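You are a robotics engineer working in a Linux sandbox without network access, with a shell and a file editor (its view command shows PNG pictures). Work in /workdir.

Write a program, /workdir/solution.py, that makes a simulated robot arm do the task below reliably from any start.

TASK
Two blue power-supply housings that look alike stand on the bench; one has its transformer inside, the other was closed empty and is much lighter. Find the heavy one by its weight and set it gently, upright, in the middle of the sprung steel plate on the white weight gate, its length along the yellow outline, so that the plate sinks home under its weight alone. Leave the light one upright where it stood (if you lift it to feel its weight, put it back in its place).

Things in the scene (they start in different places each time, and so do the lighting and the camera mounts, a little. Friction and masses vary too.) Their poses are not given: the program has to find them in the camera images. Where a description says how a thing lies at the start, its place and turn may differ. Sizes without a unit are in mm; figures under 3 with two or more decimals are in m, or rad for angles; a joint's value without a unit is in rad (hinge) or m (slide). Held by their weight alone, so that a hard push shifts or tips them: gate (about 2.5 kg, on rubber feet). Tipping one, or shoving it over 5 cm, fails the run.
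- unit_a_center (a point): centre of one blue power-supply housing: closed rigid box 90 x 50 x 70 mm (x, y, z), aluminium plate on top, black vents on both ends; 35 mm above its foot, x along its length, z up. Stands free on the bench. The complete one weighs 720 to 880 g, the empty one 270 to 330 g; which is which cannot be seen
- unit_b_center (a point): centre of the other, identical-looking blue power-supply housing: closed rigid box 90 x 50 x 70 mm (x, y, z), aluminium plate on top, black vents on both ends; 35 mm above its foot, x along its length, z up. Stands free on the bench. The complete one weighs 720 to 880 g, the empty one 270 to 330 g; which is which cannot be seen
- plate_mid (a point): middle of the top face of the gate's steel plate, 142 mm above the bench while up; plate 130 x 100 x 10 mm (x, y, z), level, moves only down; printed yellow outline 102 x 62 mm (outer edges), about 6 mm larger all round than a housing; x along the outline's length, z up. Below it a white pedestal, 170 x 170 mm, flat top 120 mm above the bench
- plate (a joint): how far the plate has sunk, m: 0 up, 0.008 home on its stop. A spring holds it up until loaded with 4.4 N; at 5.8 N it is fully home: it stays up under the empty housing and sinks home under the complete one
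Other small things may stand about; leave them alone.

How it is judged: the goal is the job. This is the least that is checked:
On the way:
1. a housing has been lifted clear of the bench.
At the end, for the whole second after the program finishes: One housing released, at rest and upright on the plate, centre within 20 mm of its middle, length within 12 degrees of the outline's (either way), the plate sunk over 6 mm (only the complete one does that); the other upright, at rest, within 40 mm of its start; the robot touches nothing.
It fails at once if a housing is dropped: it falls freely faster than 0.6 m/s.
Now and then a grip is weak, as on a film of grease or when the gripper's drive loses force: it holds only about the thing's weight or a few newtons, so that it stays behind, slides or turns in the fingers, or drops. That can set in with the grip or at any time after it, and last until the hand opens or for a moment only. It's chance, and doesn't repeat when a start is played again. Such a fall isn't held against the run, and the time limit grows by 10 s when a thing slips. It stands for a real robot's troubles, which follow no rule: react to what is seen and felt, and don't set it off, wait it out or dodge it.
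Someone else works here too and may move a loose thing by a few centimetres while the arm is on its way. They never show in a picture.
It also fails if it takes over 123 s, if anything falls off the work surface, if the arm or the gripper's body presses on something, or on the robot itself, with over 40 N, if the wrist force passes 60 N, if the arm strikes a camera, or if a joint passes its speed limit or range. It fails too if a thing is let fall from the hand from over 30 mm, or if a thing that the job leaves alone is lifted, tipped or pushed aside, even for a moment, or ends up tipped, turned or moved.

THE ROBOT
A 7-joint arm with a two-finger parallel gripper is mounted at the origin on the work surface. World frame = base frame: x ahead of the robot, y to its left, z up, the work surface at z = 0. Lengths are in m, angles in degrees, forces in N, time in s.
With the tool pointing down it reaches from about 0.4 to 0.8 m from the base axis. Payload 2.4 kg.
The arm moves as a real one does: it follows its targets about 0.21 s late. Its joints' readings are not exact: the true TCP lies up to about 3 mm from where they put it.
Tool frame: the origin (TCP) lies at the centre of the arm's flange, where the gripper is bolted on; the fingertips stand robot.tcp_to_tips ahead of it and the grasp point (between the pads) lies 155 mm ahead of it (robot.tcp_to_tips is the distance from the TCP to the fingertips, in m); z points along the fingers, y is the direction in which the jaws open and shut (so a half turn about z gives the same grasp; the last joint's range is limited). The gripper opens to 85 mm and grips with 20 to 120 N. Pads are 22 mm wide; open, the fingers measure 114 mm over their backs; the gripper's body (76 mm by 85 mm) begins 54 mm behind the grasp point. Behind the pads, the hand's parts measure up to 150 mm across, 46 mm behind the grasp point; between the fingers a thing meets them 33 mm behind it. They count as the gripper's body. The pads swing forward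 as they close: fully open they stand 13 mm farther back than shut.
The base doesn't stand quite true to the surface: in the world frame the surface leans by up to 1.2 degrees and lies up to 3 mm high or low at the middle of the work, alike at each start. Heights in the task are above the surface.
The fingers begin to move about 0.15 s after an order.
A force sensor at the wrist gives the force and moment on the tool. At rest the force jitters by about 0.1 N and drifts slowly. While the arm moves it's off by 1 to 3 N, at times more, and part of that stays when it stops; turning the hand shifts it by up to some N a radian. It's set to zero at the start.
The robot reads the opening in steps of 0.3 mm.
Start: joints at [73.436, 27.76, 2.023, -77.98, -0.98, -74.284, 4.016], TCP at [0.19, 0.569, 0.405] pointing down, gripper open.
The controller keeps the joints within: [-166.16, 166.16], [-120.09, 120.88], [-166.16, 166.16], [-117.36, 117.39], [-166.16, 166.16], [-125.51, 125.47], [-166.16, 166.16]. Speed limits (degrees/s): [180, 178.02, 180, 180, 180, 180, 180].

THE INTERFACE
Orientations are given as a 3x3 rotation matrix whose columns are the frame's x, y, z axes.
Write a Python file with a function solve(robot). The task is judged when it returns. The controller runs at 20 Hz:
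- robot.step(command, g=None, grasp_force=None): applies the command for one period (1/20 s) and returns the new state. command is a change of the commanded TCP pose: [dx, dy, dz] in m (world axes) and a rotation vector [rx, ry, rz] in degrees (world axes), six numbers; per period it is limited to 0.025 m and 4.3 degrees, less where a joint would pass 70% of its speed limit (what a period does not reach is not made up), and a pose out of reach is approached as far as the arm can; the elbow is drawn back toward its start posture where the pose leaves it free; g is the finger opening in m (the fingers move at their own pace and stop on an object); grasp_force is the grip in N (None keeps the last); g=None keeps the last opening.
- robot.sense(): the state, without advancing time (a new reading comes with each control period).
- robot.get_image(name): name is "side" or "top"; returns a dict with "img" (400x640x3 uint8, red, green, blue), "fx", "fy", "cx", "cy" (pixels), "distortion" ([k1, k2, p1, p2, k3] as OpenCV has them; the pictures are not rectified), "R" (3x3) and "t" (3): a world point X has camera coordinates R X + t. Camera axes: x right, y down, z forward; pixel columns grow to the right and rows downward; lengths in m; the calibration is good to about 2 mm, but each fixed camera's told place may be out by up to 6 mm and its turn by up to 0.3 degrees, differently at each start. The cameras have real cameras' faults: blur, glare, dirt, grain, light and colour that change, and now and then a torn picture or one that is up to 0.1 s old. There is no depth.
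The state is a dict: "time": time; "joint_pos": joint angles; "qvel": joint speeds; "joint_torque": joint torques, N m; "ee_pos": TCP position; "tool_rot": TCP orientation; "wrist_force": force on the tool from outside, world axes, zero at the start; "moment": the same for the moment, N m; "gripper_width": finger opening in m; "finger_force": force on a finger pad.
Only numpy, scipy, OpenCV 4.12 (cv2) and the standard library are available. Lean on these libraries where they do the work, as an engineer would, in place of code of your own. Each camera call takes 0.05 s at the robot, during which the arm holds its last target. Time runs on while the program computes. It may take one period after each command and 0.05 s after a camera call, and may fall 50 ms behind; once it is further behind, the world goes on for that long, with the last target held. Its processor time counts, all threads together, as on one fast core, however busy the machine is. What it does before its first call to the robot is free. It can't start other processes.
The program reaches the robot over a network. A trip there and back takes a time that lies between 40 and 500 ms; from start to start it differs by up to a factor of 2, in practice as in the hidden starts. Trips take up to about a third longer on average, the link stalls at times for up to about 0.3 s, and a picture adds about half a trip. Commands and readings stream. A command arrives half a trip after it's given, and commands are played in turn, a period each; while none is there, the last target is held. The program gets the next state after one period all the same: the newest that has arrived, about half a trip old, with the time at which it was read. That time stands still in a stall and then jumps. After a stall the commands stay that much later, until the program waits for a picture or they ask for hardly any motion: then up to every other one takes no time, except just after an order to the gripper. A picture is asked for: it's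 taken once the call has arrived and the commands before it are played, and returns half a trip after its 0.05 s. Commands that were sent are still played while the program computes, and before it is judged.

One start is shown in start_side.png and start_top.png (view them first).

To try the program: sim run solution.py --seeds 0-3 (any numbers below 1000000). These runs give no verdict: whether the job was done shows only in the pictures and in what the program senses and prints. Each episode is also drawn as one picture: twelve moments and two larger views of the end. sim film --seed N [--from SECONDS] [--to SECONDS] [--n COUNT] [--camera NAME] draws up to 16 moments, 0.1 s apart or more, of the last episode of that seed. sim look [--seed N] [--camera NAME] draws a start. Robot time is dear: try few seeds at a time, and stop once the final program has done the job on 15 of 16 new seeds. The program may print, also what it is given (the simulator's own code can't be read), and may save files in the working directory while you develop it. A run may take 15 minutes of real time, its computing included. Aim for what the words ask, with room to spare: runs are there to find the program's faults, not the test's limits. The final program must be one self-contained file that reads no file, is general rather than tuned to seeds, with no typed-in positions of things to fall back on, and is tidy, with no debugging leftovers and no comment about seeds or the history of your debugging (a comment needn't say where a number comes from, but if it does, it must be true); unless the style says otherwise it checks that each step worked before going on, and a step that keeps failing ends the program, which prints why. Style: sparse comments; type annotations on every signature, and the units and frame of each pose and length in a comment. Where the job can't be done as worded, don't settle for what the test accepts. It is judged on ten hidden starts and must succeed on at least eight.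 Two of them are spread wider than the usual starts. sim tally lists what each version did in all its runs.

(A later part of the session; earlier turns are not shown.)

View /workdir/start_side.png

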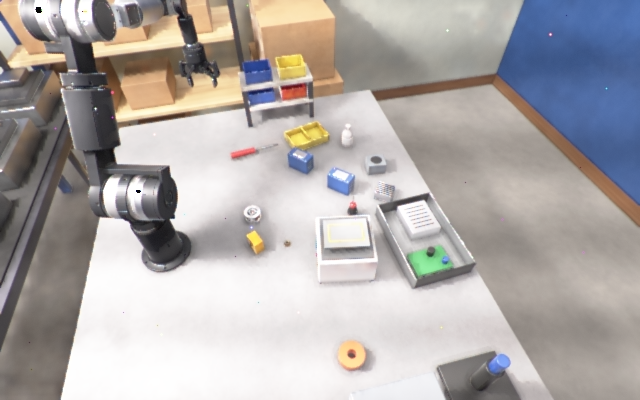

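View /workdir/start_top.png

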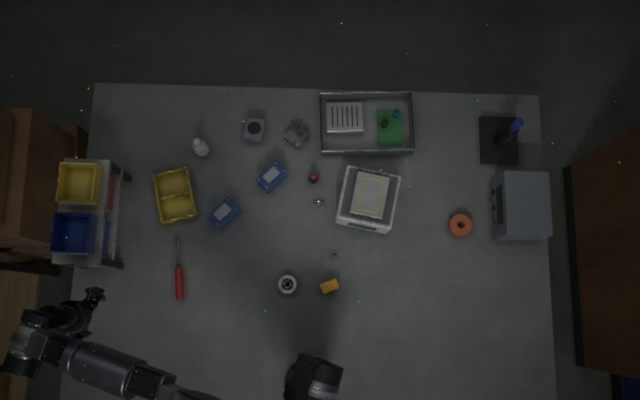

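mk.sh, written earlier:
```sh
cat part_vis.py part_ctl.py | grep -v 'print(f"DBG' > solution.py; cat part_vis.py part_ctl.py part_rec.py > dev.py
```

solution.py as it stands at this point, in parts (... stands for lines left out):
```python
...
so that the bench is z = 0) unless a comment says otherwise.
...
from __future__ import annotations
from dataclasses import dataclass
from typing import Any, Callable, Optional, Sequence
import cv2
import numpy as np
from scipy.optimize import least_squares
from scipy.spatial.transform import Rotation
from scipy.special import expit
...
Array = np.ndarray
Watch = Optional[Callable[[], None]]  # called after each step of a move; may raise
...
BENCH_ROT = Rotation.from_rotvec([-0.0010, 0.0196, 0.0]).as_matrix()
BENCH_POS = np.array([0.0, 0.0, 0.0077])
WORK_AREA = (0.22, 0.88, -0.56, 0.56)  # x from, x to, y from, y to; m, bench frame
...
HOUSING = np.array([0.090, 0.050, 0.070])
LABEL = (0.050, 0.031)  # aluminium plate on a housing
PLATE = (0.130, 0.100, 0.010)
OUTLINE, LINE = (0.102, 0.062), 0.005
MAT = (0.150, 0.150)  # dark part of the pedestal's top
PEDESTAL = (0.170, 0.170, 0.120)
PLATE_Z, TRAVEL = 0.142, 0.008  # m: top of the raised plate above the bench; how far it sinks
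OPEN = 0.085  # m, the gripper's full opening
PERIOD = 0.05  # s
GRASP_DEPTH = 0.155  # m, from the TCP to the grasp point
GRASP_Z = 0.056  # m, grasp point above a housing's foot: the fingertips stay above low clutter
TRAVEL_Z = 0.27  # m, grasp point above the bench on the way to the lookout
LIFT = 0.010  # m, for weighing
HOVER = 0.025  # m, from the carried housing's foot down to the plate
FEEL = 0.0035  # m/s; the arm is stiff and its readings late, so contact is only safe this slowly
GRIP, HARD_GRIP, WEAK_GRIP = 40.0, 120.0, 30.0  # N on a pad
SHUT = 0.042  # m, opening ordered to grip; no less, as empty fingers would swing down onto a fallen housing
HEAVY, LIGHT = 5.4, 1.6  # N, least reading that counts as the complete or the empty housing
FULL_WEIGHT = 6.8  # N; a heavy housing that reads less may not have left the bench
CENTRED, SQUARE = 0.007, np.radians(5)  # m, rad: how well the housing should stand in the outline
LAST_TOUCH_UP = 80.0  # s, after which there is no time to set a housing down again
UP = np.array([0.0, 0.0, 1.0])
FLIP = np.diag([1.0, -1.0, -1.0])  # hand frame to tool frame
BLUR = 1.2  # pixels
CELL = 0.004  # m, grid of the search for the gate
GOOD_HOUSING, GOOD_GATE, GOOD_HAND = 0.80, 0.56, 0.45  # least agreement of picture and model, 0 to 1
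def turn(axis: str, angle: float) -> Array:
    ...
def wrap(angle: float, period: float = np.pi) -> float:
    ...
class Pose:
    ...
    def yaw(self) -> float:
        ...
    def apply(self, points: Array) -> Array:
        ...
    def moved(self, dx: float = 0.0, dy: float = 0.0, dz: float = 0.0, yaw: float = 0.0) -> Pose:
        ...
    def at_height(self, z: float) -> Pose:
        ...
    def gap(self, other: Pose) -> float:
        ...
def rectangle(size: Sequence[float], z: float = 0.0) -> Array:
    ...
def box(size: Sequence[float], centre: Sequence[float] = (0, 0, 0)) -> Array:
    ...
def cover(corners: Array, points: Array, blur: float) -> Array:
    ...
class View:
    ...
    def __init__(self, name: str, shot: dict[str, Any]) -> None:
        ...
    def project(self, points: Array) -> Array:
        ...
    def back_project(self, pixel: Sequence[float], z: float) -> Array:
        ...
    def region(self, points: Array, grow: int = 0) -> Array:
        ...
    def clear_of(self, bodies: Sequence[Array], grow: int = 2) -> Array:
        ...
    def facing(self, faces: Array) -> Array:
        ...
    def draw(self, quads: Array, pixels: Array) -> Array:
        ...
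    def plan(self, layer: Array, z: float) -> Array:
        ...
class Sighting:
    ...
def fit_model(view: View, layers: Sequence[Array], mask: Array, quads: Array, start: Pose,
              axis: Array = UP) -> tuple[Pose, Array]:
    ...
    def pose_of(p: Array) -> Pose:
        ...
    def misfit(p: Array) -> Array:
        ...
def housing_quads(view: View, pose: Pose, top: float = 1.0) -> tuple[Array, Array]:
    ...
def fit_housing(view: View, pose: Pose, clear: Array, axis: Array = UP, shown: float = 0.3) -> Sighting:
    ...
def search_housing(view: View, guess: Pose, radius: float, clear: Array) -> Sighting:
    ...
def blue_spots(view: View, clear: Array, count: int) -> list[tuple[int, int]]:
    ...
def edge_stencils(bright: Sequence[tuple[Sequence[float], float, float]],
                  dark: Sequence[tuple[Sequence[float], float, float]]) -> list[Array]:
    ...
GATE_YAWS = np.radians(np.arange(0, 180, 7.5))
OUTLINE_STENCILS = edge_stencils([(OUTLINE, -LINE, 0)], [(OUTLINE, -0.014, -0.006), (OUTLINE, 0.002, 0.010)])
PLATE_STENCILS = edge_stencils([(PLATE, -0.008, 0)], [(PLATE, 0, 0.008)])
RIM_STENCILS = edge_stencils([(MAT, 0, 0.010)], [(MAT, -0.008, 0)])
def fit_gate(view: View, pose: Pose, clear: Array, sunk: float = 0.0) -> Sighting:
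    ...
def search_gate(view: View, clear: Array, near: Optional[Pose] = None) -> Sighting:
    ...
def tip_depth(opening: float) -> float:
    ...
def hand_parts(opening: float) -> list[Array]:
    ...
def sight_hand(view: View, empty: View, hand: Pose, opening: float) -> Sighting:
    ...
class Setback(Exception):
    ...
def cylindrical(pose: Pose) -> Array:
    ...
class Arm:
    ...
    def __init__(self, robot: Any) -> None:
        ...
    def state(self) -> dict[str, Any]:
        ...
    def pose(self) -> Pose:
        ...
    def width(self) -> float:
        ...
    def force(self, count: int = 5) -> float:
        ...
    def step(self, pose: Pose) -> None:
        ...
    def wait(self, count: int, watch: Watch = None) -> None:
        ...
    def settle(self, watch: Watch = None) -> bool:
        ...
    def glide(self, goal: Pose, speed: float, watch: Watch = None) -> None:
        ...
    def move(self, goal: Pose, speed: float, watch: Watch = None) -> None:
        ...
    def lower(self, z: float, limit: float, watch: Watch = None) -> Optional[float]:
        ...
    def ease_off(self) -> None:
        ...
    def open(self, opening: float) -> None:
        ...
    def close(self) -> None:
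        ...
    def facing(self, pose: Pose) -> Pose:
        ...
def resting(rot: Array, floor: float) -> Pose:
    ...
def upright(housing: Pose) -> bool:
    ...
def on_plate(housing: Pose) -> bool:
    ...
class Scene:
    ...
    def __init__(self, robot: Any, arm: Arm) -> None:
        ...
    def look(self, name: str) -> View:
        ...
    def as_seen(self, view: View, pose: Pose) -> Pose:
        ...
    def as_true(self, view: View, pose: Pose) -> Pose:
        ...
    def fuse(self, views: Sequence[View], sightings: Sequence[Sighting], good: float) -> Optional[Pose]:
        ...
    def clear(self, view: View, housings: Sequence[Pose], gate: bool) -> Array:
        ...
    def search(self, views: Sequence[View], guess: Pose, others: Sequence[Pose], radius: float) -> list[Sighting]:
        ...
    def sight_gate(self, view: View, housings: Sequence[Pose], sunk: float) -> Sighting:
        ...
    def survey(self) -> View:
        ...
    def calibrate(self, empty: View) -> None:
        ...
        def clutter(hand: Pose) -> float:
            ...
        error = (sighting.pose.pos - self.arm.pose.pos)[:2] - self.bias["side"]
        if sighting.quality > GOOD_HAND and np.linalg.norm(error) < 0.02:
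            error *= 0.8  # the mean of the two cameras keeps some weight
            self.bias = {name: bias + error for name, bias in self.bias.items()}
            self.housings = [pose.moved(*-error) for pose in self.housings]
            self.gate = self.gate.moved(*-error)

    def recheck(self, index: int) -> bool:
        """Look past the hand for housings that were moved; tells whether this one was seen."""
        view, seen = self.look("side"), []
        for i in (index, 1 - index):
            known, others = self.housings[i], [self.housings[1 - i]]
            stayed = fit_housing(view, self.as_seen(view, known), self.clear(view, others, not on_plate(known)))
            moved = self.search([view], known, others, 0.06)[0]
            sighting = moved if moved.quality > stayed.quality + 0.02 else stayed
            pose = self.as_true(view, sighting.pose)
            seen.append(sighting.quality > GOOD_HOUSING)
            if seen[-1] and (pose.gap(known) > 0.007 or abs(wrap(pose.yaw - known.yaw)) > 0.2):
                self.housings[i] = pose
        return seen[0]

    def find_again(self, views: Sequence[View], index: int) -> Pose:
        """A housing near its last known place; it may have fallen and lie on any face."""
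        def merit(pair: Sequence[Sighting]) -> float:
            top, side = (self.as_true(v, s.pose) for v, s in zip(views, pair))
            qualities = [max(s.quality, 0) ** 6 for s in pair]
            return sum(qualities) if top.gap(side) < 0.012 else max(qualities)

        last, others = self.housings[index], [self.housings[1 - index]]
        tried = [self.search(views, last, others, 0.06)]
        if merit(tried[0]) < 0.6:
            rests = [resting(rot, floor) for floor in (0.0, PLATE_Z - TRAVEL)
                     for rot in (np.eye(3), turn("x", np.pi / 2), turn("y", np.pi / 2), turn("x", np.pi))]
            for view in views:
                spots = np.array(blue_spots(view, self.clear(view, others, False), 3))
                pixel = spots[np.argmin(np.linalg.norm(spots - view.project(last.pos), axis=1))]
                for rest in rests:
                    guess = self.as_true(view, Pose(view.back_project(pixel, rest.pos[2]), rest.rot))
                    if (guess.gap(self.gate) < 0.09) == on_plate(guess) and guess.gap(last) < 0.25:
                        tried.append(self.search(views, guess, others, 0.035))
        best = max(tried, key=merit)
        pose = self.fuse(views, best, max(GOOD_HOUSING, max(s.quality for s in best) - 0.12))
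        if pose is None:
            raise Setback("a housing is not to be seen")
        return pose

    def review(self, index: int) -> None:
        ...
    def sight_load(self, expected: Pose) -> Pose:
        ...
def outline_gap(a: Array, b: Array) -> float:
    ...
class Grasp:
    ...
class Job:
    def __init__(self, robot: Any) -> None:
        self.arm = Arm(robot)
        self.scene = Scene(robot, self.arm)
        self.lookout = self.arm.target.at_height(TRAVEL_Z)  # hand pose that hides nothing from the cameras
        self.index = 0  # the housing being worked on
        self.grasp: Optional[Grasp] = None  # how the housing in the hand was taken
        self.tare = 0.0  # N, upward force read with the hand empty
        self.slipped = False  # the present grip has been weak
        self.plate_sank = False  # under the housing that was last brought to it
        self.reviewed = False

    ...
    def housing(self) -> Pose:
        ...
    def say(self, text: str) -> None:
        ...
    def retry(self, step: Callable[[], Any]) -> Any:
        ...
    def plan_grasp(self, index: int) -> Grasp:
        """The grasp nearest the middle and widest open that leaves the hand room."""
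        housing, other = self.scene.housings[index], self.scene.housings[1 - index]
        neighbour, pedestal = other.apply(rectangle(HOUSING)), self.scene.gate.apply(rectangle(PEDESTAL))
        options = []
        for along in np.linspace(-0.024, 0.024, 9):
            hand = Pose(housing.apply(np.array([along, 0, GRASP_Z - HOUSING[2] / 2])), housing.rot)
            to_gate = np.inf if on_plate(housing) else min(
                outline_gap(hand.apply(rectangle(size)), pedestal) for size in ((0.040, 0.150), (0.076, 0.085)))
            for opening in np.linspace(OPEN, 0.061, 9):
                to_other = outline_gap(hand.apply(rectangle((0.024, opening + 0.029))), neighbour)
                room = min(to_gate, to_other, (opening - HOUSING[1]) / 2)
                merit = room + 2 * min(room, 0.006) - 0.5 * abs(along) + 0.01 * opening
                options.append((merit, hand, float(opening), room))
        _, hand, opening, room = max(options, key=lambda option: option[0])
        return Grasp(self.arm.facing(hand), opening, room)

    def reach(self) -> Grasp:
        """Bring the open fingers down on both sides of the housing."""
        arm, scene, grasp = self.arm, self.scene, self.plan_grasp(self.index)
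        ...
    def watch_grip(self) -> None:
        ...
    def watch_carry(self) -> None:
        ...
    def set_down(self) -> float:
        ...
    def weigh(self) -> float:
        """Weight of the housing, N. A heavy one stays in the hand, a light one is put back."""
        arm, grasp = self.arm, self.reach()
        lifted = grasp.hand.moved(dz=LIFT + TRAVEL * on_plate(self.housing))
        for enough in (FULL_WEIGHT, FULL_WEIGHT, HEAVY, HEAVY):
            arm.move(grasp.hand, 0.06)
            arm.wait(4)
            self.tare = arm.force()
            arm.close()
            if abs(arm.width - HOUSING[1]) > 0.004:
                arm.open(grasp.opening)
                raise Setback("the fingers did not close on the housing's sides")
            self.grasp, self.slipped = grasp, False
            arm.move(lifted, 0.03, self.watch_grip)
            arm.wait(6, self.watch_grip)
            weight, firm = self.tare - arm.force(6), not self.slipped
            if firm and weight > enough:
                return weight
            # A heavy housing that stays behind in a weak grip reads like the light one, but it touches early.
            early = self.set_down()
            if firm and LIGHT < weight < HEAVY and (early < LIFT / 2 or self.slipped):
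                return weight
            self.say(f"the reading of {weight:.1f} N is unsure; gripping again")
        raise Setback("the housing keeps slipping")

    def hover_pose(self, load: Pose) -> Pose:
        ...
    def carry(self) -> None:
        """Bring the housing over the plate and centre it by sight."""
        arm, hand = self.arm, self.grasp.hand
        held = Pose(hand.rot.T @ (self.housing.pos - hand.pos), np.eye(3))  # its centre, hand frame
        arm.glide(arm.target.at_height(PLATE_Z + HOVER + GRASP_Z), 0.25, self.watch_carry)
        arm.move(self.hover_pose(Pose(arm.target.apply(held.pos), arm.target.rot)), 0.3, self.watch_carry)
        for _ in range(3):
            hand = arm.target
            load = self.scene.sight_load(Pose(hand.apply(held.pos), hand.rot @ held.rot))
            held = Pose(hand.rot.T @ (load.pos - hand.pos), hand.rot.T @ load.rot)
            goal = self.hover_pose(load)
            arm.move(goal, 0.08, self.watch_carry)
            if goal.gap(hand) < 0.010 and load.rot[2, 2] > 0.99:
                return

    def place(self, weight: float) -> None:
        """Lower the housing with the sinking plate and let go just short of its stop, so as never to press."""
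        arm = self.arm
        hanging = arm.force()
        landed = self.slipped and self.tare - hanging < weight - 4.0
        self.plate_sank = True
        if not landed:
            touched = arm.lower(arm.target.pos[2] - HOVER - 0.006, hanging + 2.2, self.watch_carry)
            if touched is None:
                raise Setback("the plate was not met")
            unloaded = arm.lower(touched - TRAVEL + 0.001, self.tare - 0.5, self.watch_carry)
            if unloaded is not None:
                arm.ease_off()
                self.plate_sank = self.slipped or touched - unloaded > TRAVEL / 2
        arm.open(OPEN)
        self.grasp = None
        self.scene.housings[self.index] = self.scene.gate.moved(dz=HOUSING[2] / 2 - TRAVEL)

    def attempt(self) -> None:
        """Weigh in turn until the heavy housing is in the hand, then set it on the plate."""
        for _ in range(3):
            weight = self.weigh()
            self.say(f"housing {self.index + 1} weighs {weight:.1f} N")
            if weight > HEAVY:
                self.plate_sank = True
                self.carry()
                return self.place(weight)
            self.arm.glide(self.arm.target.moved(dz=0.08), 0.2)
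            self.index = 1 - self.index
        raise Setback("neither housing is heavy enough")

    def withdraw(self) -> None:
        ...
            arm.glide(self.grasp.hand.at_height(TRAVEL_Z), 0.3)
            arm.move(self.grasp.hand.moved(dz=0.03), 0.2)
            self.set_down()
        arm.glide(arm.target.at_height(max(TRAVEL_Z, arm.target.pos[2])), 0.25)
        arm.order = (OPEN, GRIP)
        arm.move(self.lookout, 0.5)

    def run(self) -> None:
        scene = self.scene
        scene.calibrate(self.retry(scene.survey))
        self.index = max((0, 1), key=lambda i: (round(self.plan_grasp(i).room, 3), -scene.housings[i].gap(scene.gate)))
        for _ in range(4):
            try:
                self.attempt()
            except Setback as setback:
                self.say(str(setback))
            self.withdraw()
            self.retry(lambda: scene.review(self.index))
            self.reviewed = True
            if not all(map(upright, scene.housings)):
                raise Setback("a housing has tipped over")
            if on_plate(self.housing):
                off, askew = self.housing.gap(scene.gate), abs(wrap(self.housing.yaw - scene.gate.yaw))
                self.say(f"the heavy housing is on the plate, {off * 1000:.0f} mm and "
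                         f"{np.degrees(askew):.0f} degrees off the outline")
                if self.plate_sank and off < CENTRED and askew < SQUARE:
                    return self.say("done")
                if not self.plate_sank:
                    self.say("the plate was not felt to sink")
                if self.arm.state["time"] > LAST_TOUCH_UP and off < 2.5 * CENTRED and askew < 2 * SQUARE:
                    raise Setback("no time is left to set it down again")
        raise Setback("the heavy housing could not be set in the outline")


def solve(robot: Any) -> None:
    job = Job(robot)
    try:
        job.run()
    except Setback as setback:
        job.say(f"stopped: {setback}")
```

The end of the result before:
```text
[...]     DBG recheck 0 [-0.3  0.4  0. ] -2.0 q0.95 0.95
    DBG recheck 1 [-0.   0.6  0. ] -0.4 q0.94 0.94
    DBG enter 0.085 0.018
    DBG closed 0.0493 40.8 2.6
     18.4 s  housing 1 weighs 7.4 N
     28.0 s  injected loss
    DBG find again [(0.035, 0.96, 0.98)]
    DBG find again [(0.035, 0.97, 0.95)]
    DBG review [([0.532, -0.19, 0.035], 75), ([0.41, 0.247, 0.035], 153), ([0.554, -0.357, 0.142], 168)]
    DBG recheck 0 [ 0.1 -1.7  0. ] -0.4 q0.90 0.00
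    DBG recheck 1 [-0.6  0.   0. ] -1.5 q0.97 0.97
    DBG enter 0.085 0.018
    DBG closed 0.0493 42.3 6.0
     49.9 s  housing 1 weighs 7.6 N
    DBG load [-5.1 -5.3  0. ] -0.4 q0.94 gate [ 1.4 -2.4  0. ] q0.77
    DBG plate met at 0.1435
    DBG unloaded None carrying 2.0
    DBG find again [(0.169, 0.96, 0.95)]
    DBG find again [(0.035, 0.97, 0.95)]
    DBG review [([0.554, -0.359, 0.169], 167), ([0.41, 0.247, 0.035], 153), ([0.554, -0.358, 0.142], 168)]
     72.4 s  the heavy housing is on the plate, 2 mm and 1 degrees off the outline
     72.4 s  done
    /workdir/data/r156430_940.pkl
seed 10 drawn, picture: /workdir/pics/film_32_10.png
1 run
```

```bash
cd /workdir; cat > injD.txt <<'E'

N={'a':0}
_a=Job.attempt
def at(self):
    self.index=min((0,1),key=lambda i:self.plan_grasp(i).room); _a(self)
Job.attempt=at
_p=Job.plan_grasp
def pg(self,i):
    g=_p(self,i)
    return Grasp(g.hand.moved(*(self.scene.housings[i].rot@[.02,0,0])),g.opening,g.room) if g.room>.015 else g
Job.plan_grasp=pg
E
cat dev.py injD.txt > injD.py; sim run injD.py --seeds 7
python3 -c "
import pickle,glob,numpy as np
J=[];
for f in glob.glob('data/r1*.pkl'):
    for c,g,ff,s in pickle.load(open(f,'rb'))['log']: J.append(np.r_[s['joint_pos'],np.hypot(*s['ee_pos'][:2]),s['ee_pos'][2]])
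J=np.array(J); print(J.min(0).round(2),J.max(0).round(2),J[J[:,3].argmin()].round(3))"
```

```bash
cd /workdir; sed -n 1,345p solution.py; awk 'length>120' solution.py | wc -l
```

```text
seed 7: ran (55.77 s, 1.07 s of it while the program computed)
  peaks (forces smoothed over 0.04 s; joint_speed as a share of its limit): {'wrist_N': 16.53, 'joint_speed': 0.26}
  printed:
    DBG cal [-1.3  2.5] q0.79
    DBG survey [([0.414, 0.121], 104), ([0.469, 0.215], 150), ([0.564, -0.127], 171)]
    DBG recheck 1 [-0.1  1.2  0. ] -6.7 q0.92 0.92
    DBG recheck 0 [-0.7 -0.3  0. ] -0.6 q0.94 0.94
    DBG enter 0.070 0.009
    DBG closed 0.0493 41.3 2.8
     20.9 s  housing 2 weighs 3.1 N
    DBG recheck 0 [-1.1  0.5  0. ] 0.1 q0.91 0.91
    DBG recheck 1 [-0.7  8.5  0. ] -24.8 q0.89 0.00
    DBG enter 0.085 0.018
    DBG closed 0.0497 40.1 16.5
     32.4 s  housing 1 weighs 7.9 N
    DBG load [ 4.9 -1.4  0. ] 3.2 q0.95 gate [-0.3  0.4  0. ] q0.69
    DBG plate met at 0.1432
    DBG unloaded None carrying 2.7
    DBG find again [(0.169, 0.96, 0.88)]
    DBG find again [(0.035, 0.97, 0.92)]
    DBG review [([0.563, -0.129, 0.169], 172), ([0.468, 0.213, 0.035], 151), ([0.564, -0.127, 0.142], 170)]
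     53.1 s  the heavy housing is on the plate, 2 mm and 1 degrees off the outline
     53.1 s  done
    /workdir/data/r157335_2.pkl
seed 7 drawn, picture: /workdir/pics/film_33_7.png
1 run
[ -37.44   12.57  -22.9  -113.89   -9.98 -104.12 -124.2     0.43    0.2 ] [ 73.44  48.54  24.54 -44.8   12.54 -40.47  90.32   0.7    0.45] [  30.476   27.084  -11.683 -113.893    8.736  -41.12   -90.672    0.434
    0.212]
```

```text
"""Find the heavy one of two housings by weighing, and set it on the weight gate.

Units are m, rad, N and s. Poses are in the bench frame (the world frame, leaned
so that the bench is z = 0) unless a comment says otherwise.
"""
from __future__ import annotations

from dataclasses import dataclass
from typing import Any, Callable, Optional, Sequence

import cv2
import numpy as np
from scipy.optimize import least_squares
from scipy.spatial.transform import Rotation
from scipy.special import expit

cv2.setNumThreads(1)
Array = np.ndarray
Watch = Optional[Callable[[], None]]  # called after each step of a move; may raise

# Bench frame in the world frame (rad, m), measured by touching the bench at three places.
BENCH_ROT = Rotation.from_rotvec([-0.0010, 0.0196, 0.0]).as_matrix()
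BENCH_POS = np.array([0.0, 0.0, 0.0077])
WORK_AREA = (0.22, 0.88, -0.56, 0.56)  # x from, x to, y from, y to; m, bench frame

# Sizes in m, along the thing's own axes.
HOUSING = np.array([0.090, 0.050, 0.070])
LABEL = (0.050, 0.031)  # aluminium plate on a housing
PLATE = (0.130, 0.100, 0.010)
OUTLINE, LINE = (0.102, 0.062), 0.005
MAT = (0.150, 0.150)  # dark part of the pedestal's top
PEDESTAL = (0.170, 0.170, 0.120)
PLATE_Z, TRAVEL = 0.142, 0.008  # m: top of the raised plate above the bench; how far it sinks

OPEN = 0.085  # m, the gripper's full opening
PERIOD = 0.05  # s
GRASP_DEPTH = 0.155  # m, from the TCP to the grasp point
GRASP_Z = 0.056  # m, grasp point above a housing's foot: the fingertips stay above low clutter
TRAVEL_Z = 0.27  # m, grasp point above the bench on the way to the lookout
LIFT = 0.010  # m, for weighing
HOVER = 0.025  # m, from the carried housing's foot down to the plate
FEEL = 0.0035  # m/s; the arm is stiff and its readings late, so contact is only safe this slowly
GRIP, HARD_GRIP, WEAK_GRIP = 40.0, 120.0, 30.0  # N on a pad
SHUT = 0.042  # m, opening ordered to grip; no less, as empty fingers would swing down onto a fallen housing
HEAVY, LIGHT = 5.4, 1.6  # N, least reading that counts as the complete or the empty housing
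FULL_WEIGHT = 6.8  # N; a heavy housing that reads less may not have left the bench
CENTRED, SQUARE = 0.007, np.radians(5)  # m, rad: how well the housing should stand in the outline
LAST_TOUCH_UP = 80.0  # s, after which there is no time to set a housing down again

UP = np.array([0.0, 0.0, 1.0])
FLIP = np.diag([1.0, -1.0, -1.0])  # hand frame to tool frame
BLUR = 1.2  # pixels
CELL = 0.004  # m, grid of the search for the gate
GOOD_HOUSING, GOOD_GATE, GOOD_HAND = 0.80, 0.56, 0.45  # least agreement of picture and model, 0 to 1


def turn(axis: str, angle: float) -> Array:
    return Rotation.from_euler(axis, angle).as_matrix()


def wrap(angle: float, period: float = np.pi) -> float:
    return (angle + period / 2) % period - period / 2


@dataclass(frozen=True)
class Pose:
    pos: Array  # m, bench frame
    rot: Array  # columns are the thing's axes in the bench frame

    @property
    def yaw(self) -> float:
        return float(np.arctan2(self.rot[1, 0], self.rot[0, 0]))

    def apply(self, points: Array) -> Array:
        """Points from the thing's frame to the bench frame, m."""
        return points @ self.rot.T + self.pos

    def moved(self, dx: float = 0.0, dy: float = 0.0, dz: float = 0.0, yaw: float = 0.0) -> Pose:
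        """Shifted along the bench's axes (m) and turned about the vertical (rad)."""
        return Pose(self.pos + [dx, dy, dz], turn("z", yaw) @ self.rot)

    def at_height(self, z: float) -> Pose:
        return self.moved(dz=z - self.pos[2])

    def gap(self, other: Pose) -> float:
        """Horizontal distance, m."""
        return float(np.linalg.norm((self.pos - other.pos)[:2]))


def rectangle(size: Sequence[float], z: float = 0.0) -> Array:
    corners = np.array([[1, 1, 0], [-1, 1, 0], [-1, -1, 0], [1, -1, 0]])
    return corners * [size[0] / 2, size[1] / 2, 0] + z * UP


def box(size: Sequence[float], centre: Sequence[float] = (0, 0, 0)) -> Array:
    """Corners of the six faces (+x, -x, +y, -y, +z, -z), m."""
    faces = [np.roll(rectangle((1, 1), z), axis + 1, 1) for axis in range(3) for z in (0.5, -0.5)]
    return np.array(faces) * size + centre


def cover(corners: Array, points: Array, blur: float) -> Array:
    """How much of each point a blurred convex polygon covers, 0 to 1."""
    edges = np.roll(corners, -1, 0) - corners
    normals = edges[:, ::-1] * [-1, 1] / (np.linalg.norm(edges, axis=1)[:, None] + 1e-9)
    normals *= np.sign(np.sum(normals * (corners.mean(0) - corners), 1))[:, None]
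    inside = normals @ points.T - np.sum(normals * corners, 1)[:, None]
    return expit(inside * 1.7 / blur).prod(0)


class View:
    """One picture with its calibration."""

    def __init__(self, name: str, shot: dict[str, Any]) -> None:
        self.name = name
        self.matrix = np.array([[shot["fx"], 0, shot["cx"]], [0, shot["fy"], shot["cy"]], [0, 0, 1]])
        self.distortion = np.asarray(shot["distortion"], float)
        self.rot = shot["R"] @ BENCH_ROT  # bench frame to camera frame
        self.shift = shot["R"] @ BENCH_POS + shot["t"]
        self.rvec = cv2.Rodrigues(self.rot)[0]
        self.eye = -self.rot.T @ self.shift  # m, bench frame
        red, green, blue = cv2.split(shot["img"].astype(np.float32))
        self.grey = (red + green + blue) / 3
        x0, x1, y0, y1 = WORK_AREA
        self.work = self.region(box((x1 - x0, y1 - y0, 0.07), ((x0 + x1) / 2, (y0 + y1) / 2, 0.035)))
        yellow = (red + green) / 2 + 1e-3
        self.blue = blue - float(np.median((blue / yellow)[self.work])) * yellow  # zero on the bench

    def project(self, points: Array) -> Array:
        points = np.ascontiguousarray(points, float).reshape(-1, 3)
        return cv2.projectPoints(points, self.rvec, self.shift, self.matrix, self.distortion)[0][:, 0]

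    def back_project(self, pixel: Sequence[float], z: float) -> Array:
        """The point at height z that a pixel shows; m, bench frame."""
        xy = cv2.undistortPoints(np.array([[pixel]], float), self.matrix, self.distortion)[0, 0]
        ray = self.rot.T @ [*xy, 1.0]
        return self.eye + ray * (z - self.eye[2]) / ray[2]

    def region(self, points: Array, grow: int = 0) -> Array:
        """Pixels within the outline of a convex body, grown by some pixels."""
        mask = np.zeros(self.grey.shape, np.uint8)
        hull = cv2.convexHull(np.round(self.project(points) * 16).astype(np.int32))
        cv2.fillConvexPoly(mask, hull, 1, shift=4)
        return cv2.dilate(mask, np.ones((2 * grow + 1,) * 2, np.uint8)) > 0

    def clear_of(self, bodies: Sequence[Array], grow: int = 2) -> Array:
        clear = np.ones(self.grey.shape, bool)
        for body in bodies:
            clear &= ~self.region(body, grow)
        return clear

    def facing(self, faces: Array) -> Array:
        """Which faces of a box look toward the camera."""
        middles = faces.mean(1)
        outward, sight = middles - middles.mean(0), self.eye - middles
        lengths = np.linalg.norm(outward, axis=1) * np.linalg.norm(sight, axis=1)
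        return np.sum(outward * sight, 1) > 0.03 * lengths

    def draw(self, quads: Array, pixels: Array) -> Array:
        """Cover of the pixels by each quadrilateral, a column each."""
        return np.array([cover(q, pixels, BLUR) for q in self.project(quads).reshape(-1, 4, 2)]).T

    def plan(self, layer: Array, z: float) -> Array:
        """The work area at height z as seen from straight above, a pixel to a CELL."""
        x0, x1, y0, y1 = WORK_AREA
        x, y = np.meshgrid(np.arange(x0, x1, 4 * CELL), np.arange(y0, y1, 4 * CELL))
        grid = np.stack([x + 1.5 * CELL, y + 1.5 * CELL, np.full_like(x, z)], -1)
        pixels = self.project(grid).reshape(*x.shape, 2).astype(np.float32)
        return cv2.remap(layer, cv2.resize(pixels, None, fx=4, fy=4), None, cv2.INTER_LINEAR,
                         borderMode=cv2.BORDER_REPLICATE)


@dataclass(frozen=True)
class Sighting:
    pose: Pose
    quality: float  # agreement of picture and model, 0 to 1


def fit_model(view: View, layers: Sequence[Array], mask: Array, quads: Array, start: Pose,
              axis: Array = UP) -> tuple[Pose, Array]:
    """Fit evenly coloured quadrilaterals to the masked pixels by a level shift and a turn about the axis.

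    Returns the pose and the share of each layer's variance that it explains.
    """
    rows, cols = np.nonzero(mask)
    pixels = np.c_[cols, rows].astype(float)
    seen = np.stack([layer[mask] for layer in layers], 1).astype(float)
    backdrop = np.c_[np.ones(len(pixels)), (pixels - pixels.mean(0)) / 20]

    def pose_of(p: Array) -> Pose:
        spin = Rotation.from_rotvec(0.05 * p[2] * axis).as_matrix()
        return Pose(start.pos + [0.003 * p[0], 0.003 * p[1], 0], spin @ start.rot)

    def misfit(p: Array) -> Array:
        basis = np.c_[view.draw(pose_of(p).apply(quads), pixels), backdrop]
        colours = np.linalg.solve(basis.T @ basis + 0.01 * np.eye(basis.shape[1]), basis.T @ seen)
        return seen - basis @ colours

    noise = 0.7 * misfit(np.zeros(3)).std(0) + 0.3
    best = least_squares(lambda p: (misfit(p) / noise).ravel(), np.zeros(3), loss="soft_l1",
                         xtol=1e-2, ftol=1e-3, max_nfev=12).x
    return pose_of(best), 1 - misfit(best).var(0) / (seen.var(0) + 1e-6)


def housing_quads(view: View, pose: Pose, top: float = 1.0) -> tuple[Array, Array]:
    """The parts of a housing that the camera sees (m, housing frame), and how blue each is."""
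    faces = box(HOUSING)
    shown = view.facing(pose.apply(faces))
    quads, blueness = faces[shown], np.array([0.6, 0.6, 0.9, 0.9, top, 0.9])[shown]
    if shown[4]:
        return np.r_[quads, [rectangle(LABEL, HOUSING[2] / 2)]], np.r_[blueness, -top]
    return quads, blueness


def fit_housing(view: View, pose: Pose, clear: Array, axis: Array = UP, shown: float = 0.3) -> Sighting:
    """Refine the pose of a housing's centre, if at least the share `shown` of it is in sight."""
    blue = np.maximum(view.blue, -3)
    for grow in (5, 4):
        body = view.region(pose.apply(box(HOUSING)))
        mask = view.region(pose.apply(box(HOUSING)), grow) & clear
        if (body & clear).sum() < max(shown * body.sum(), 30):
            return Sighting(pose, 0.0)
        pose = fit_model(view, [blue], mask, housing_quads(view, pose)[0], pose, axis)[0]
    covers = view.draw(pose.apply(housing_quads(view, pose)[0]), np.argwhere(mask)[:, ::-1])
    # Glare and reflections can take the colour out of the top or of the sides.
    expected = np.array([covers @ housing_quads(view, pose, top)[1] for top in (0.4, 1.0, 2.5)])
    expected, seen = expected - expected.mean(1, keepdims=True), blue[mask] - blue[mask].mean()
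    return Sighting(pose, float(np.max(expected @ seen / np.sqrt((expected ** 2).sum(1) * (seen @ seen) + 1e-6))))


def search_housing(view: View, guess: Pose, radius: float, clear: Array) -> Sighting:
    """The best housing within radius (m) of the guess, at its height and any yaw."""
    half = 24  # pixels
    middle = np.round(view.project(guess.pos)[0]).astype(int)
    reach = int(radius * view.matrix[0, 0] / np.linalg.norm(view.eye - guess.pos)) + 1
    size, centre = (2 * (half + reach) + 1,) * 2, (float(middle[0]), float(middle[1]))
    weight = cv2.getRectSubPix(clear.astype(np.float32), size, centre)
    blue = cv2.getRectSubPix(np.maximum(view.blue, 0), size, centre) * weight
    span = np.arange(-half, half + 1)
    pixels = np.stack(np.meshgrid(span, span), -1).reshape(-1, 2) + middle
    best_score, best = -1.0, guess
    for yaw in np.radians(np.arange(0, 180 if abs(guess.rot[2, 2]) > 0.9 else 360, 15)):
        pose = guess.moved(yaw=yaw)
        quads, blueness = housing_quads(view, pose)
        stencil = (view.draw(pose.apply(quads), pixels) @ blueness).reshape(len(span), -1).astype(np.float32)
        energy = cv2.matchTemplate(weight, stencil ** 2, cv2.TM_CCORR)
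        scores = cv2.matchTemplate(blue, stencil, cv2.TM_CCORR) / np.sqrt(np.maximum(energy, 0) + 10)
        _, score, _, where = cv2.minMaxLoc(scores)
        if score > best_score:
            pixel = view.project(pose.pos)[0] + where - reach
            best_score, best = score, Pose(view.back_project(pixel, pose.pos[2]), pose.rot)
    return fit_housing(view, best, clear, shown=0.5)


def blue_spots(view: View, clear: Array, count: int) -> list[tuple[int, int]]:
    """Pixels in the middle of the strongest blue patches."""
    blue, spots = np.maximum(view.blue, 0) * (view.work & clear), []
    for _ in range(count):
        spots.append(cv2.minMaxLoc(cv2.GaussianBlur(blue, (0, 0), 5))[3])
        cv2.circle(blue, spots[-1], 14, 0.0, -1)
    return spots


def edge_stencils(bright: Sequence[tuple[Sequence[float], float, float]],
                  dark: Sequence[tuple[Sequence[float], float, float]]) -> list[Array]:
    """For each of GATE_YAWS, a filter that compares bands (rectangle, from, to; m outside it)."""
    reach = max(np.hypot(*size[:2]) / 2 + 1.5 * to for size, _, to in (*bright, *dark))
    span = CELL * np.arange(-int(reach / CELL) - 1, int(reach / CELL) + 2)
    points = np.stack(np.meshgrid(span, span), -1).reshape(-1, 2)
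    stencils = []
    for yaw in GATE_YAWS:
        turned = points @ turn("z", yaw)[:2, :2]
        shares = [sum(sign * cover(rectangle(np.add(size, 2 * offset))[:, :2], turned, CELL / 2)
                      for size, start, to in bands for sign, offset in ((1, to), (-1, start)))
                  for bands in (bright, dark)]
        stencil = shares[0] / shares[0].sum() - shares[1] / shares[1].sum()
        stencils.append(stencil.reshape(len(span), -1).astype(np.float32))
    return stencils


GATE_YAWS = np.radians(np.arange(0, 180, 7.5))
OUTLINE_STENCILS = edge_stencils([(OUTLINE, -LINE, 0)], [(OUTLINE, -0.014, -0.006), (OUTLINE, 0.002, 0.010)])
PLATE_STENCILS = edge_stencils([(PLATE, -0.008, 0)], [(PLATE, 0, 0.008)])
RIM_STENCILS = edge_stencils([(MAT, 0, 0.010)], [(MAT, -0.008, 0)])


def fit_gate(view: View, pose: Pose, clear: Array, sunk: float = 0.0) -> Sighting:
    """The pose is that of the middle of the raised plate's top; sunk in m."""
    plate = box(PLATE, (0, 0, -sunk - PLATE[2] / 2))
    top = PEDESTAL[2] - PLATE_Z
    marks = [rectangle(OUTLINE, -sunk), rectangle(np.subtract(OUTLINE, 2 * LINE), -sunk), rectangle(MAT, top)]
    quads = np.r_[marks, plate[view.facing(pose.apply(plate))]]
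    for _ in range(2):
        whole = view.region(pose.apply(rectangle(np.subtract(PEDESTAL, 0.004), top)))
        if (whole & clear).sum() < max(0.3 * whole.sum(), 100):
            return Sighting(pose, 0.0)
        pose, explained = fit_model(view, [view.blue, view.grey], whole & clear, quads, pose)
    return Sighting(pose, float(explained[1]))


def search_gate(view: View, clear: Array, near: Optional[Pose] = None) -> Sighting:
    """The gate anywhere on the bench, or near where it was."""
    scores = np.zeros(1)
    for layer, z, stencils, noise in ((-view.blue, PLATE_Z, OUTLINE_STENCILS, 1.0),
                                      (view.grey, PLATE_Z, PLATE_STENCILS, 2.0),
                                      (view.grey, PEDESTAL[2], RIM_STENCILS, 2.0)):
        plan, shown = view.plan(layer, z), view.plan(clear.astype(np.float32), z)
        detail = (plan - cv2.GaussianBlur(plan * shown, (0, 0), 4) / (cv2.GaussianBlur(shown, (0, 0), 4) + 1e-3)) * shown
        contrast = np.sqrt(cv2.blur(detail ** 2, (len(stencils[0]) * 3 // 4,) * 2) + noise ** 2)
        scores = scores + np.array([cv2.filter2D(detail, -1, s) for s in stencils]) / contrast
    rows, cols = np.indices(scores.shape[1:])
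    x, y = WORK_AREA[0] + cols * CELL, WORK_AREA[2] + rows * CELL
    if near:
        scores *= np.hypot(x - near.pos[0], y - near.pos[1]) < 0.06
        scores *= (np.abs(wrap(GATE_YAWS - near.yaw)) < 0.6)[:, None, None]
    k, row, col = np.unravel_index(np.argmax(scores), scores.shape)
    pose = Pose(np.array([x[row, col], y[row, col], PLATE_Z]), turn("z", GATE_YAWS[k]))
    return fit_gate(view, pose, clear) if near or scores.max() > 3.2 else Sighting(pose, 0.0)


def tip_depth(opening: float) -> float:
    """How far the fingertips stand ahead of the grasp point, m."""
    return 0.0184 - 0.013 * (opening / OPEN) ** 2.7


def hand_parts(opening: float) -> list[Array]:
    """Convex parts of the gripper as points; m, hand frame (see Arm)."""
    finger = np.array([(opening - OPEN) / 2, tip_depth(OPEN) - tip_depth(opening)])
    angles = np.linspace(0, 2 * np.pi, 12, endpoint=False)
    circle = np.c_[np.cos(angles), np.sin(angles)]
    knuckle, hinge, elbow, drive, root = (0.006 * circle + yz for yz in (
        finger + [0.068, 0.046], finger + [0.050, 0.040], finger * [0.25, 1.6] + [0.062, 0.093],
        [0.031, 0.089], [0.013, 0.083]))
    pad = finger + [[0.043, 0.032], [0.057, 0.032], [0.043, -0.005], [0.051, -0.005]]
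    links = ((0.011, pad), (0.012, np.r_[pad[:2], knuckle, hinge]), (0.008, np.r_[knuckle, elbow]),
             (0.008, np.r_[drive, elbow]), (0.016, np.r_[root, hinge]))
    parts = [np.array([[x, side * y, z] for x in (-half, half) for y, z in profile])
             for half, profile in links for side in (1, -1)]
    for rings in (((0.037, 0.150), (0.037, 0.093), (0.022, 0.064)), ((0.026, 0.150), (0.026, 0.300))):
        parts.append(np.vstack([np.c_[radius * circle, np.full(len(circle), z)] for radius, z in rings]))
    return parts


def sight_hand(view: View, empty: View, hand: Pose, opening: float) -> Sighting:
    """Where the dark hand appears to be, given a picture of the same place without it."""
    half, reach, fine = 36, 7, 4  # pixels, pixels, samples per pixel
1
```

```bash
cd /workdir; python3 - <<'E'
def rep(s,a,b):
    assert s.count(a)==1,(a,s.count(a)); return s.replace(a,b)
s=open('part_vis.py').read()
s=rep(s,"LIFT = 0.010 ","NEAREST = 0.418  # m from the base axis; nearer in, the elbow's range needs the hand to lean outward\nLIFT = 0.010 ")
s=rep(s,"""        detail = (plan - cv2.GaussianBlur(plan * shown, (0, 0), 4) / (cv2.GaussianBlur(shown, (0, 0), 4) + 1e-3)) * shown
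""","""        mean = cv2.GaussianBlur(plan * shown, (0, 0), 4) / (cv2.GaussianBlur(shown, (0, 0), 4) + 1e-3)
        detail = (plan - mean) * shown
""")
s=rep(s,'''def rectangle(size: Sequence[float], z: float = 0.0) -> Array:
''','''def rectangle(size: Sequence[float], z: float = 0.0) -> Array:
    """Corners of a level rectangle about the z axis; m, the thing's frame."""
''')
s=rep(s,"(+x, -x, +y, -y, +z, -z), m.","(+x, -x, +y, -y, +z, -z); m, the thing's frame.")
s=rep(s,'''    def project(self, points: Array) -> Array:
''','''    def project(self, points: Array) -> Array:
        """Pixels of points (m, bench frame)."""
''')
s=rep(s,"outline of a convex body, grown by some pixels.","outline of a convex body (m, bench frame), grown by some pixels.")
s=rep(s,"by each quadrilateral, a column each.","by each quadrilateral (m, bench frame), a column each.")
s=rep(s,"The work area at height z as","The work area at height z (m) as")
s=rep(s,"self.shift = shot[\"R\"] @ BENCH_POS + shot[\"t\"]","self.shift = shot[\"R\"] @ BENCH_POS + shot[\"t\"]  # m, camera frame")
s=rep(s,"class Sighting:\n    pose: Pose\n","class Sighting:\n    pose: Pose  # bench frame, with that camera's error in it\n")
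s=rep(s,"    Returns the pose and the share","    The quads are in the thing's frame (m). Returns its pose and the share")
s=rep(s,"    def clear_of(self, bodies: Sequence[Array], grow: int = 2)","    def clear_of(self, bodies: Sequence[Array])")
s=rep(s,"~self.region(body, grow)","~self.region(body, 2)")
s=rep(s,"def wrap(angle: float, period: float = np.pi) -> float:\n    return (angle + period / 2) % period - period / 2",
'def wrap(angle: float) -> float:\n    """The angle (rad) to within a half turn, about zero."""\n    return (angle + np.pi / 2) % np.pi - np.pi / 2')
open('part_vis.py','w').write(s)

c=open('part_ctl.py').read()
a=c.index("    def recheck(self"); b=c.index("    def find_again(")
c=c[:a]+'''    def recheck(self, index: int) -> bool:
        """Look past the hand for housings that were moved; tells whether this one was seen."""
        def in_place(sighting: Sighting, seen: Pose) -> bool:
            return sighting.pose.gap(seen) < 0.007 and abs(wrap(sighting.pose.yaw - seen.yaw)) < 0.2

        view, found = self.look("side"), []
        for i in (index, 1 - index):
            known, others = self.as_seen(view, self.housings[i]), [self.housings[1 - i]]
            local = fit_housing(view, known, self.clear(view, others, not on_plate(known)))
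            best = self.search([view], self.housings[i], others, 0.06)[0]
            stayed = local.quality > GOOD_HOUSING and in_place(local, known)
            found.append(stayed or best.quality > GOOD_HOUSING)
            print(f"DBG recheck {i} {((local.pose.pos - known.pos) * 1e3).round(1)} {((best.pose.pos - known.pos) * 1e3).round(1)} q{local.quality:.2f} {best.quality:.2f}")
            if best.quality > (local.quality + 0.02 if stayed else GOOD_HOUSING) and not in_place(best, known):
                self.housings[i] = self.as_true(view, best.pose)
        return found[0]

'''+c[b:]
c=rep(c,'''        _, hand, opening, room = max(options, key=lambda option: option[0])
        return Grasp(self.arm.facing(hand), opening, room)
''','''        _, hand, opening, room = max(options, key=lambda option: option[0])
        radius, azimuth = cylindrical(hand)[:2]
        lean = turn("y", float(np.clip((NEAREST - radius) / 0.33, 0, 0.08)))
        hand = Pose(hand.pos, turn("z", azimuth) @ lean @ turn("z", -azimuth) @ hand.rot)
        return Grasp(self.arm.facing(hand), opening, room)
''')
c=rep(c,'''        held = Pose(hand.rot.T @ (self.housing.pos - hand.pos), np.eye(3))  # its centre, hand frame
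''','''        pitch = np.arctan2(hand.rot[2, 0], hand.rot[2, 2])
        held = Pose(hand.rot.T @ (self.housing.pos - hand.pos), turn("y", pitch))  # its centre, hand frame
''')
c=rep(c,"arm.move(self.hover_pose(Pose(arm.target.apply(held.pos), arm.target.rot)), 0.3, self.watch_carry)","arm.move(self.hover_pose(arm.target.holding(held)), 0.3, self.watch_carry)")
c=rep(c,"sight_load(Pose(hand.apply(held.pos), hand.rot @ held.rot))","sight_load(hand.holding(held))")
c=rep(c,"                self.plate_sank = True\n                self.carry()","                self.carry()")
c=rep(c,"        self.plate_sank = True\n        if not landed","        if not landed")
c=rep(c,"        self.plate_sank = False  # under the housing that was last brought to it\n        self.reviewed = False\n",
"        self.plate_stuck = False  # the plate did not give way under the housing last set on it\n        self.reviewed = False  # both cameras have had a second, clear look\n        self.homes: dict[int, Pose] = {}  # centres of housings that were put back, bench frame\n")
c=rep(c,"self.plate_sank = self.slipped or touched - unloaded > TRAVEL / 2","self.plate_stuck = not self.slipped and touched - unloaded < TRAVEL / 2")
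c=rep(c,"self.grasp, self.slipped = grasp, False","self.grasp, self.slipped, self.plate_stuck = grasp, False, False")
c=rep(c,"            self.arm.glide(self.arm.target.moved(dz=0.08), 0.2)\n","            self.homes[self.index] = self.housing\n            self.arm.glide(self.arm.target.moved(dz=0.08), 0.2)\n")
a=c.index("    def run(self)"); b=c.index("def solve(")
c=c[:a]+'''    def is_done(self) -> bool:
        """Judge the scene as last seen; raises if it is not right and cannot be put right."""
        gate, light = self.scene.gate, self.scene.housings[1 - self.index]
        if not (upright(self.housing) and upright(light)):
            raise Setback("a housing has tipped over")
        if not on_plate(self.housing):
            return False
        off, askew = self.housing.gap(gate), abs(wrap(self.housing.yaw - gate.yaw))
        self.say(f"the heavy housing is on the plate, {off * 1000:.0f} mm and "
                 f"{np.degrees(askew):.0f} degrees off the outline")
        if 1 - self.index in self.homes:
            self.say(f"the light one stands {light.gap(self.homes[1 - self.index]) * 1000:.0f} mm from its place")
        if self.plate_stuck:
            self.say("the plate was not felt to sink")
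        elif off < CENTRED and askew < SQUARE:
            return True
        if self.arm.state["time"] > LAST_TOUCH_UP and off < 2.5 * CENTRED and askew < 2 * SQUARE:
            raise Setback("no time is left to set it down again")
        return False

    def run(self) -> None:
        scene = self.scene
        scene.calibrate(self.retry(scene.survey))
        print(f"DBG survey {[(p.pos[:2].round(3).tolist(), round(np.degrees(p.yaw))) for p in (*scene.housings, scene.gate)]}")
        # First the housing that is easier to grip, or else the one nearer the gate.
        self.index = max((0, 1), key=lambda i: (round(self.plan_grasp(i).room, 3), -scene.housings[i].gap(scene.gate)))
        for _ in range(4):
            try:
                self.attempt()
            except Setback as setback:
                self.say(str(setback))
            self.withdraw()
            self.retry(lambda: scene.review(self.index))
            self.reviewed = True
            print(f"DBG review {[(p.pos.round(3).tolist(), round(np.degrees(p.yaw))) for p in (*scene.housings, scene.gate)]}")
            if self.is_done():
                return self.say("done")
        raise Setback("the heavy housing could not be set in the outline")


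'''+c[b:]
open('part_ctl.py','w').write(c)
s=open('part_vis.py').read()
s=rep(s,"    def moved(self",'''    def holding(self, inner: Pose) -> Pose:
        """A pose from the thing's frame to the bench frame."""
        return Pose(self.apply(inner.pos), self.rot @ inner.rot)

    def moved(self''')
s=rep(s,"    pos: Array  # m, bench frame\n    rot: Array  # columns are the thing's axes in the bench frame","    pos: Array  # m, bench frame unless said otherwise\n    rot: Array  # columns are the thing's axes in that frame")
open('part_vis.py','w').write(s)
E
sh mk.sh; awk 'length>120' solution.py; (cat dev.py; echo "NEAREST=0.452") > injE.py; sim run injE.py --seeds 1
```

```text
seed 1: ran (38.83 s, 0.92 s of it while the program computed)
  peaks (forces smoothed over 0.04 s; joint_speed as a share of its limit): {'wrist_N': 20.41, 'joint_speed': 0.24}
  printed:
    DBG cal [0.7 3.7] q0.71
    DBG survey [([0.428, -0.013], 44), ([0.503, 0.136], 37), ([0.541, -0.258], 16)]
    DBG recheck 0 [ 0.2 -0.8  0. ] [ 0.2 -0.8  0. ] q0.93 0.93
    DBG recheck 1 [-1.   0.1  0. ] [-0. -0.  0.] q0.96 0.00
    DBG enter 0.085 0.018
    DBG closed 0.0500 38.3 20.4
     16.4 s  housing 1 weighs 8.1 N
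    DBG load [ 0.5 -0.6  0. ] 2.2 q0.95 gate [-0.1 -0.4  0. ] q0.79
    DBG plate met at 0.1442
    DBG unloaded None carrying 2.2
    DBG find again [(0.169, 0.95, 0.93)]
    DBG find again [(0.035, 0.98, 0.95)]
    DBG review [([0.54, -0.259, 0.169], 15), ([0.504, 0.136, 0.035], 37), ([0.541, -0.258, 0.142], 16)]
     36.0 s  the heavy housing is on the plate, 1 mm and 0 degrees off the outline
     36.0 s  done
    /workdir/data/r158389_985.pkl
seed 1 drawn, picture: /workdir/pics/film_34_1.png
1 run
```

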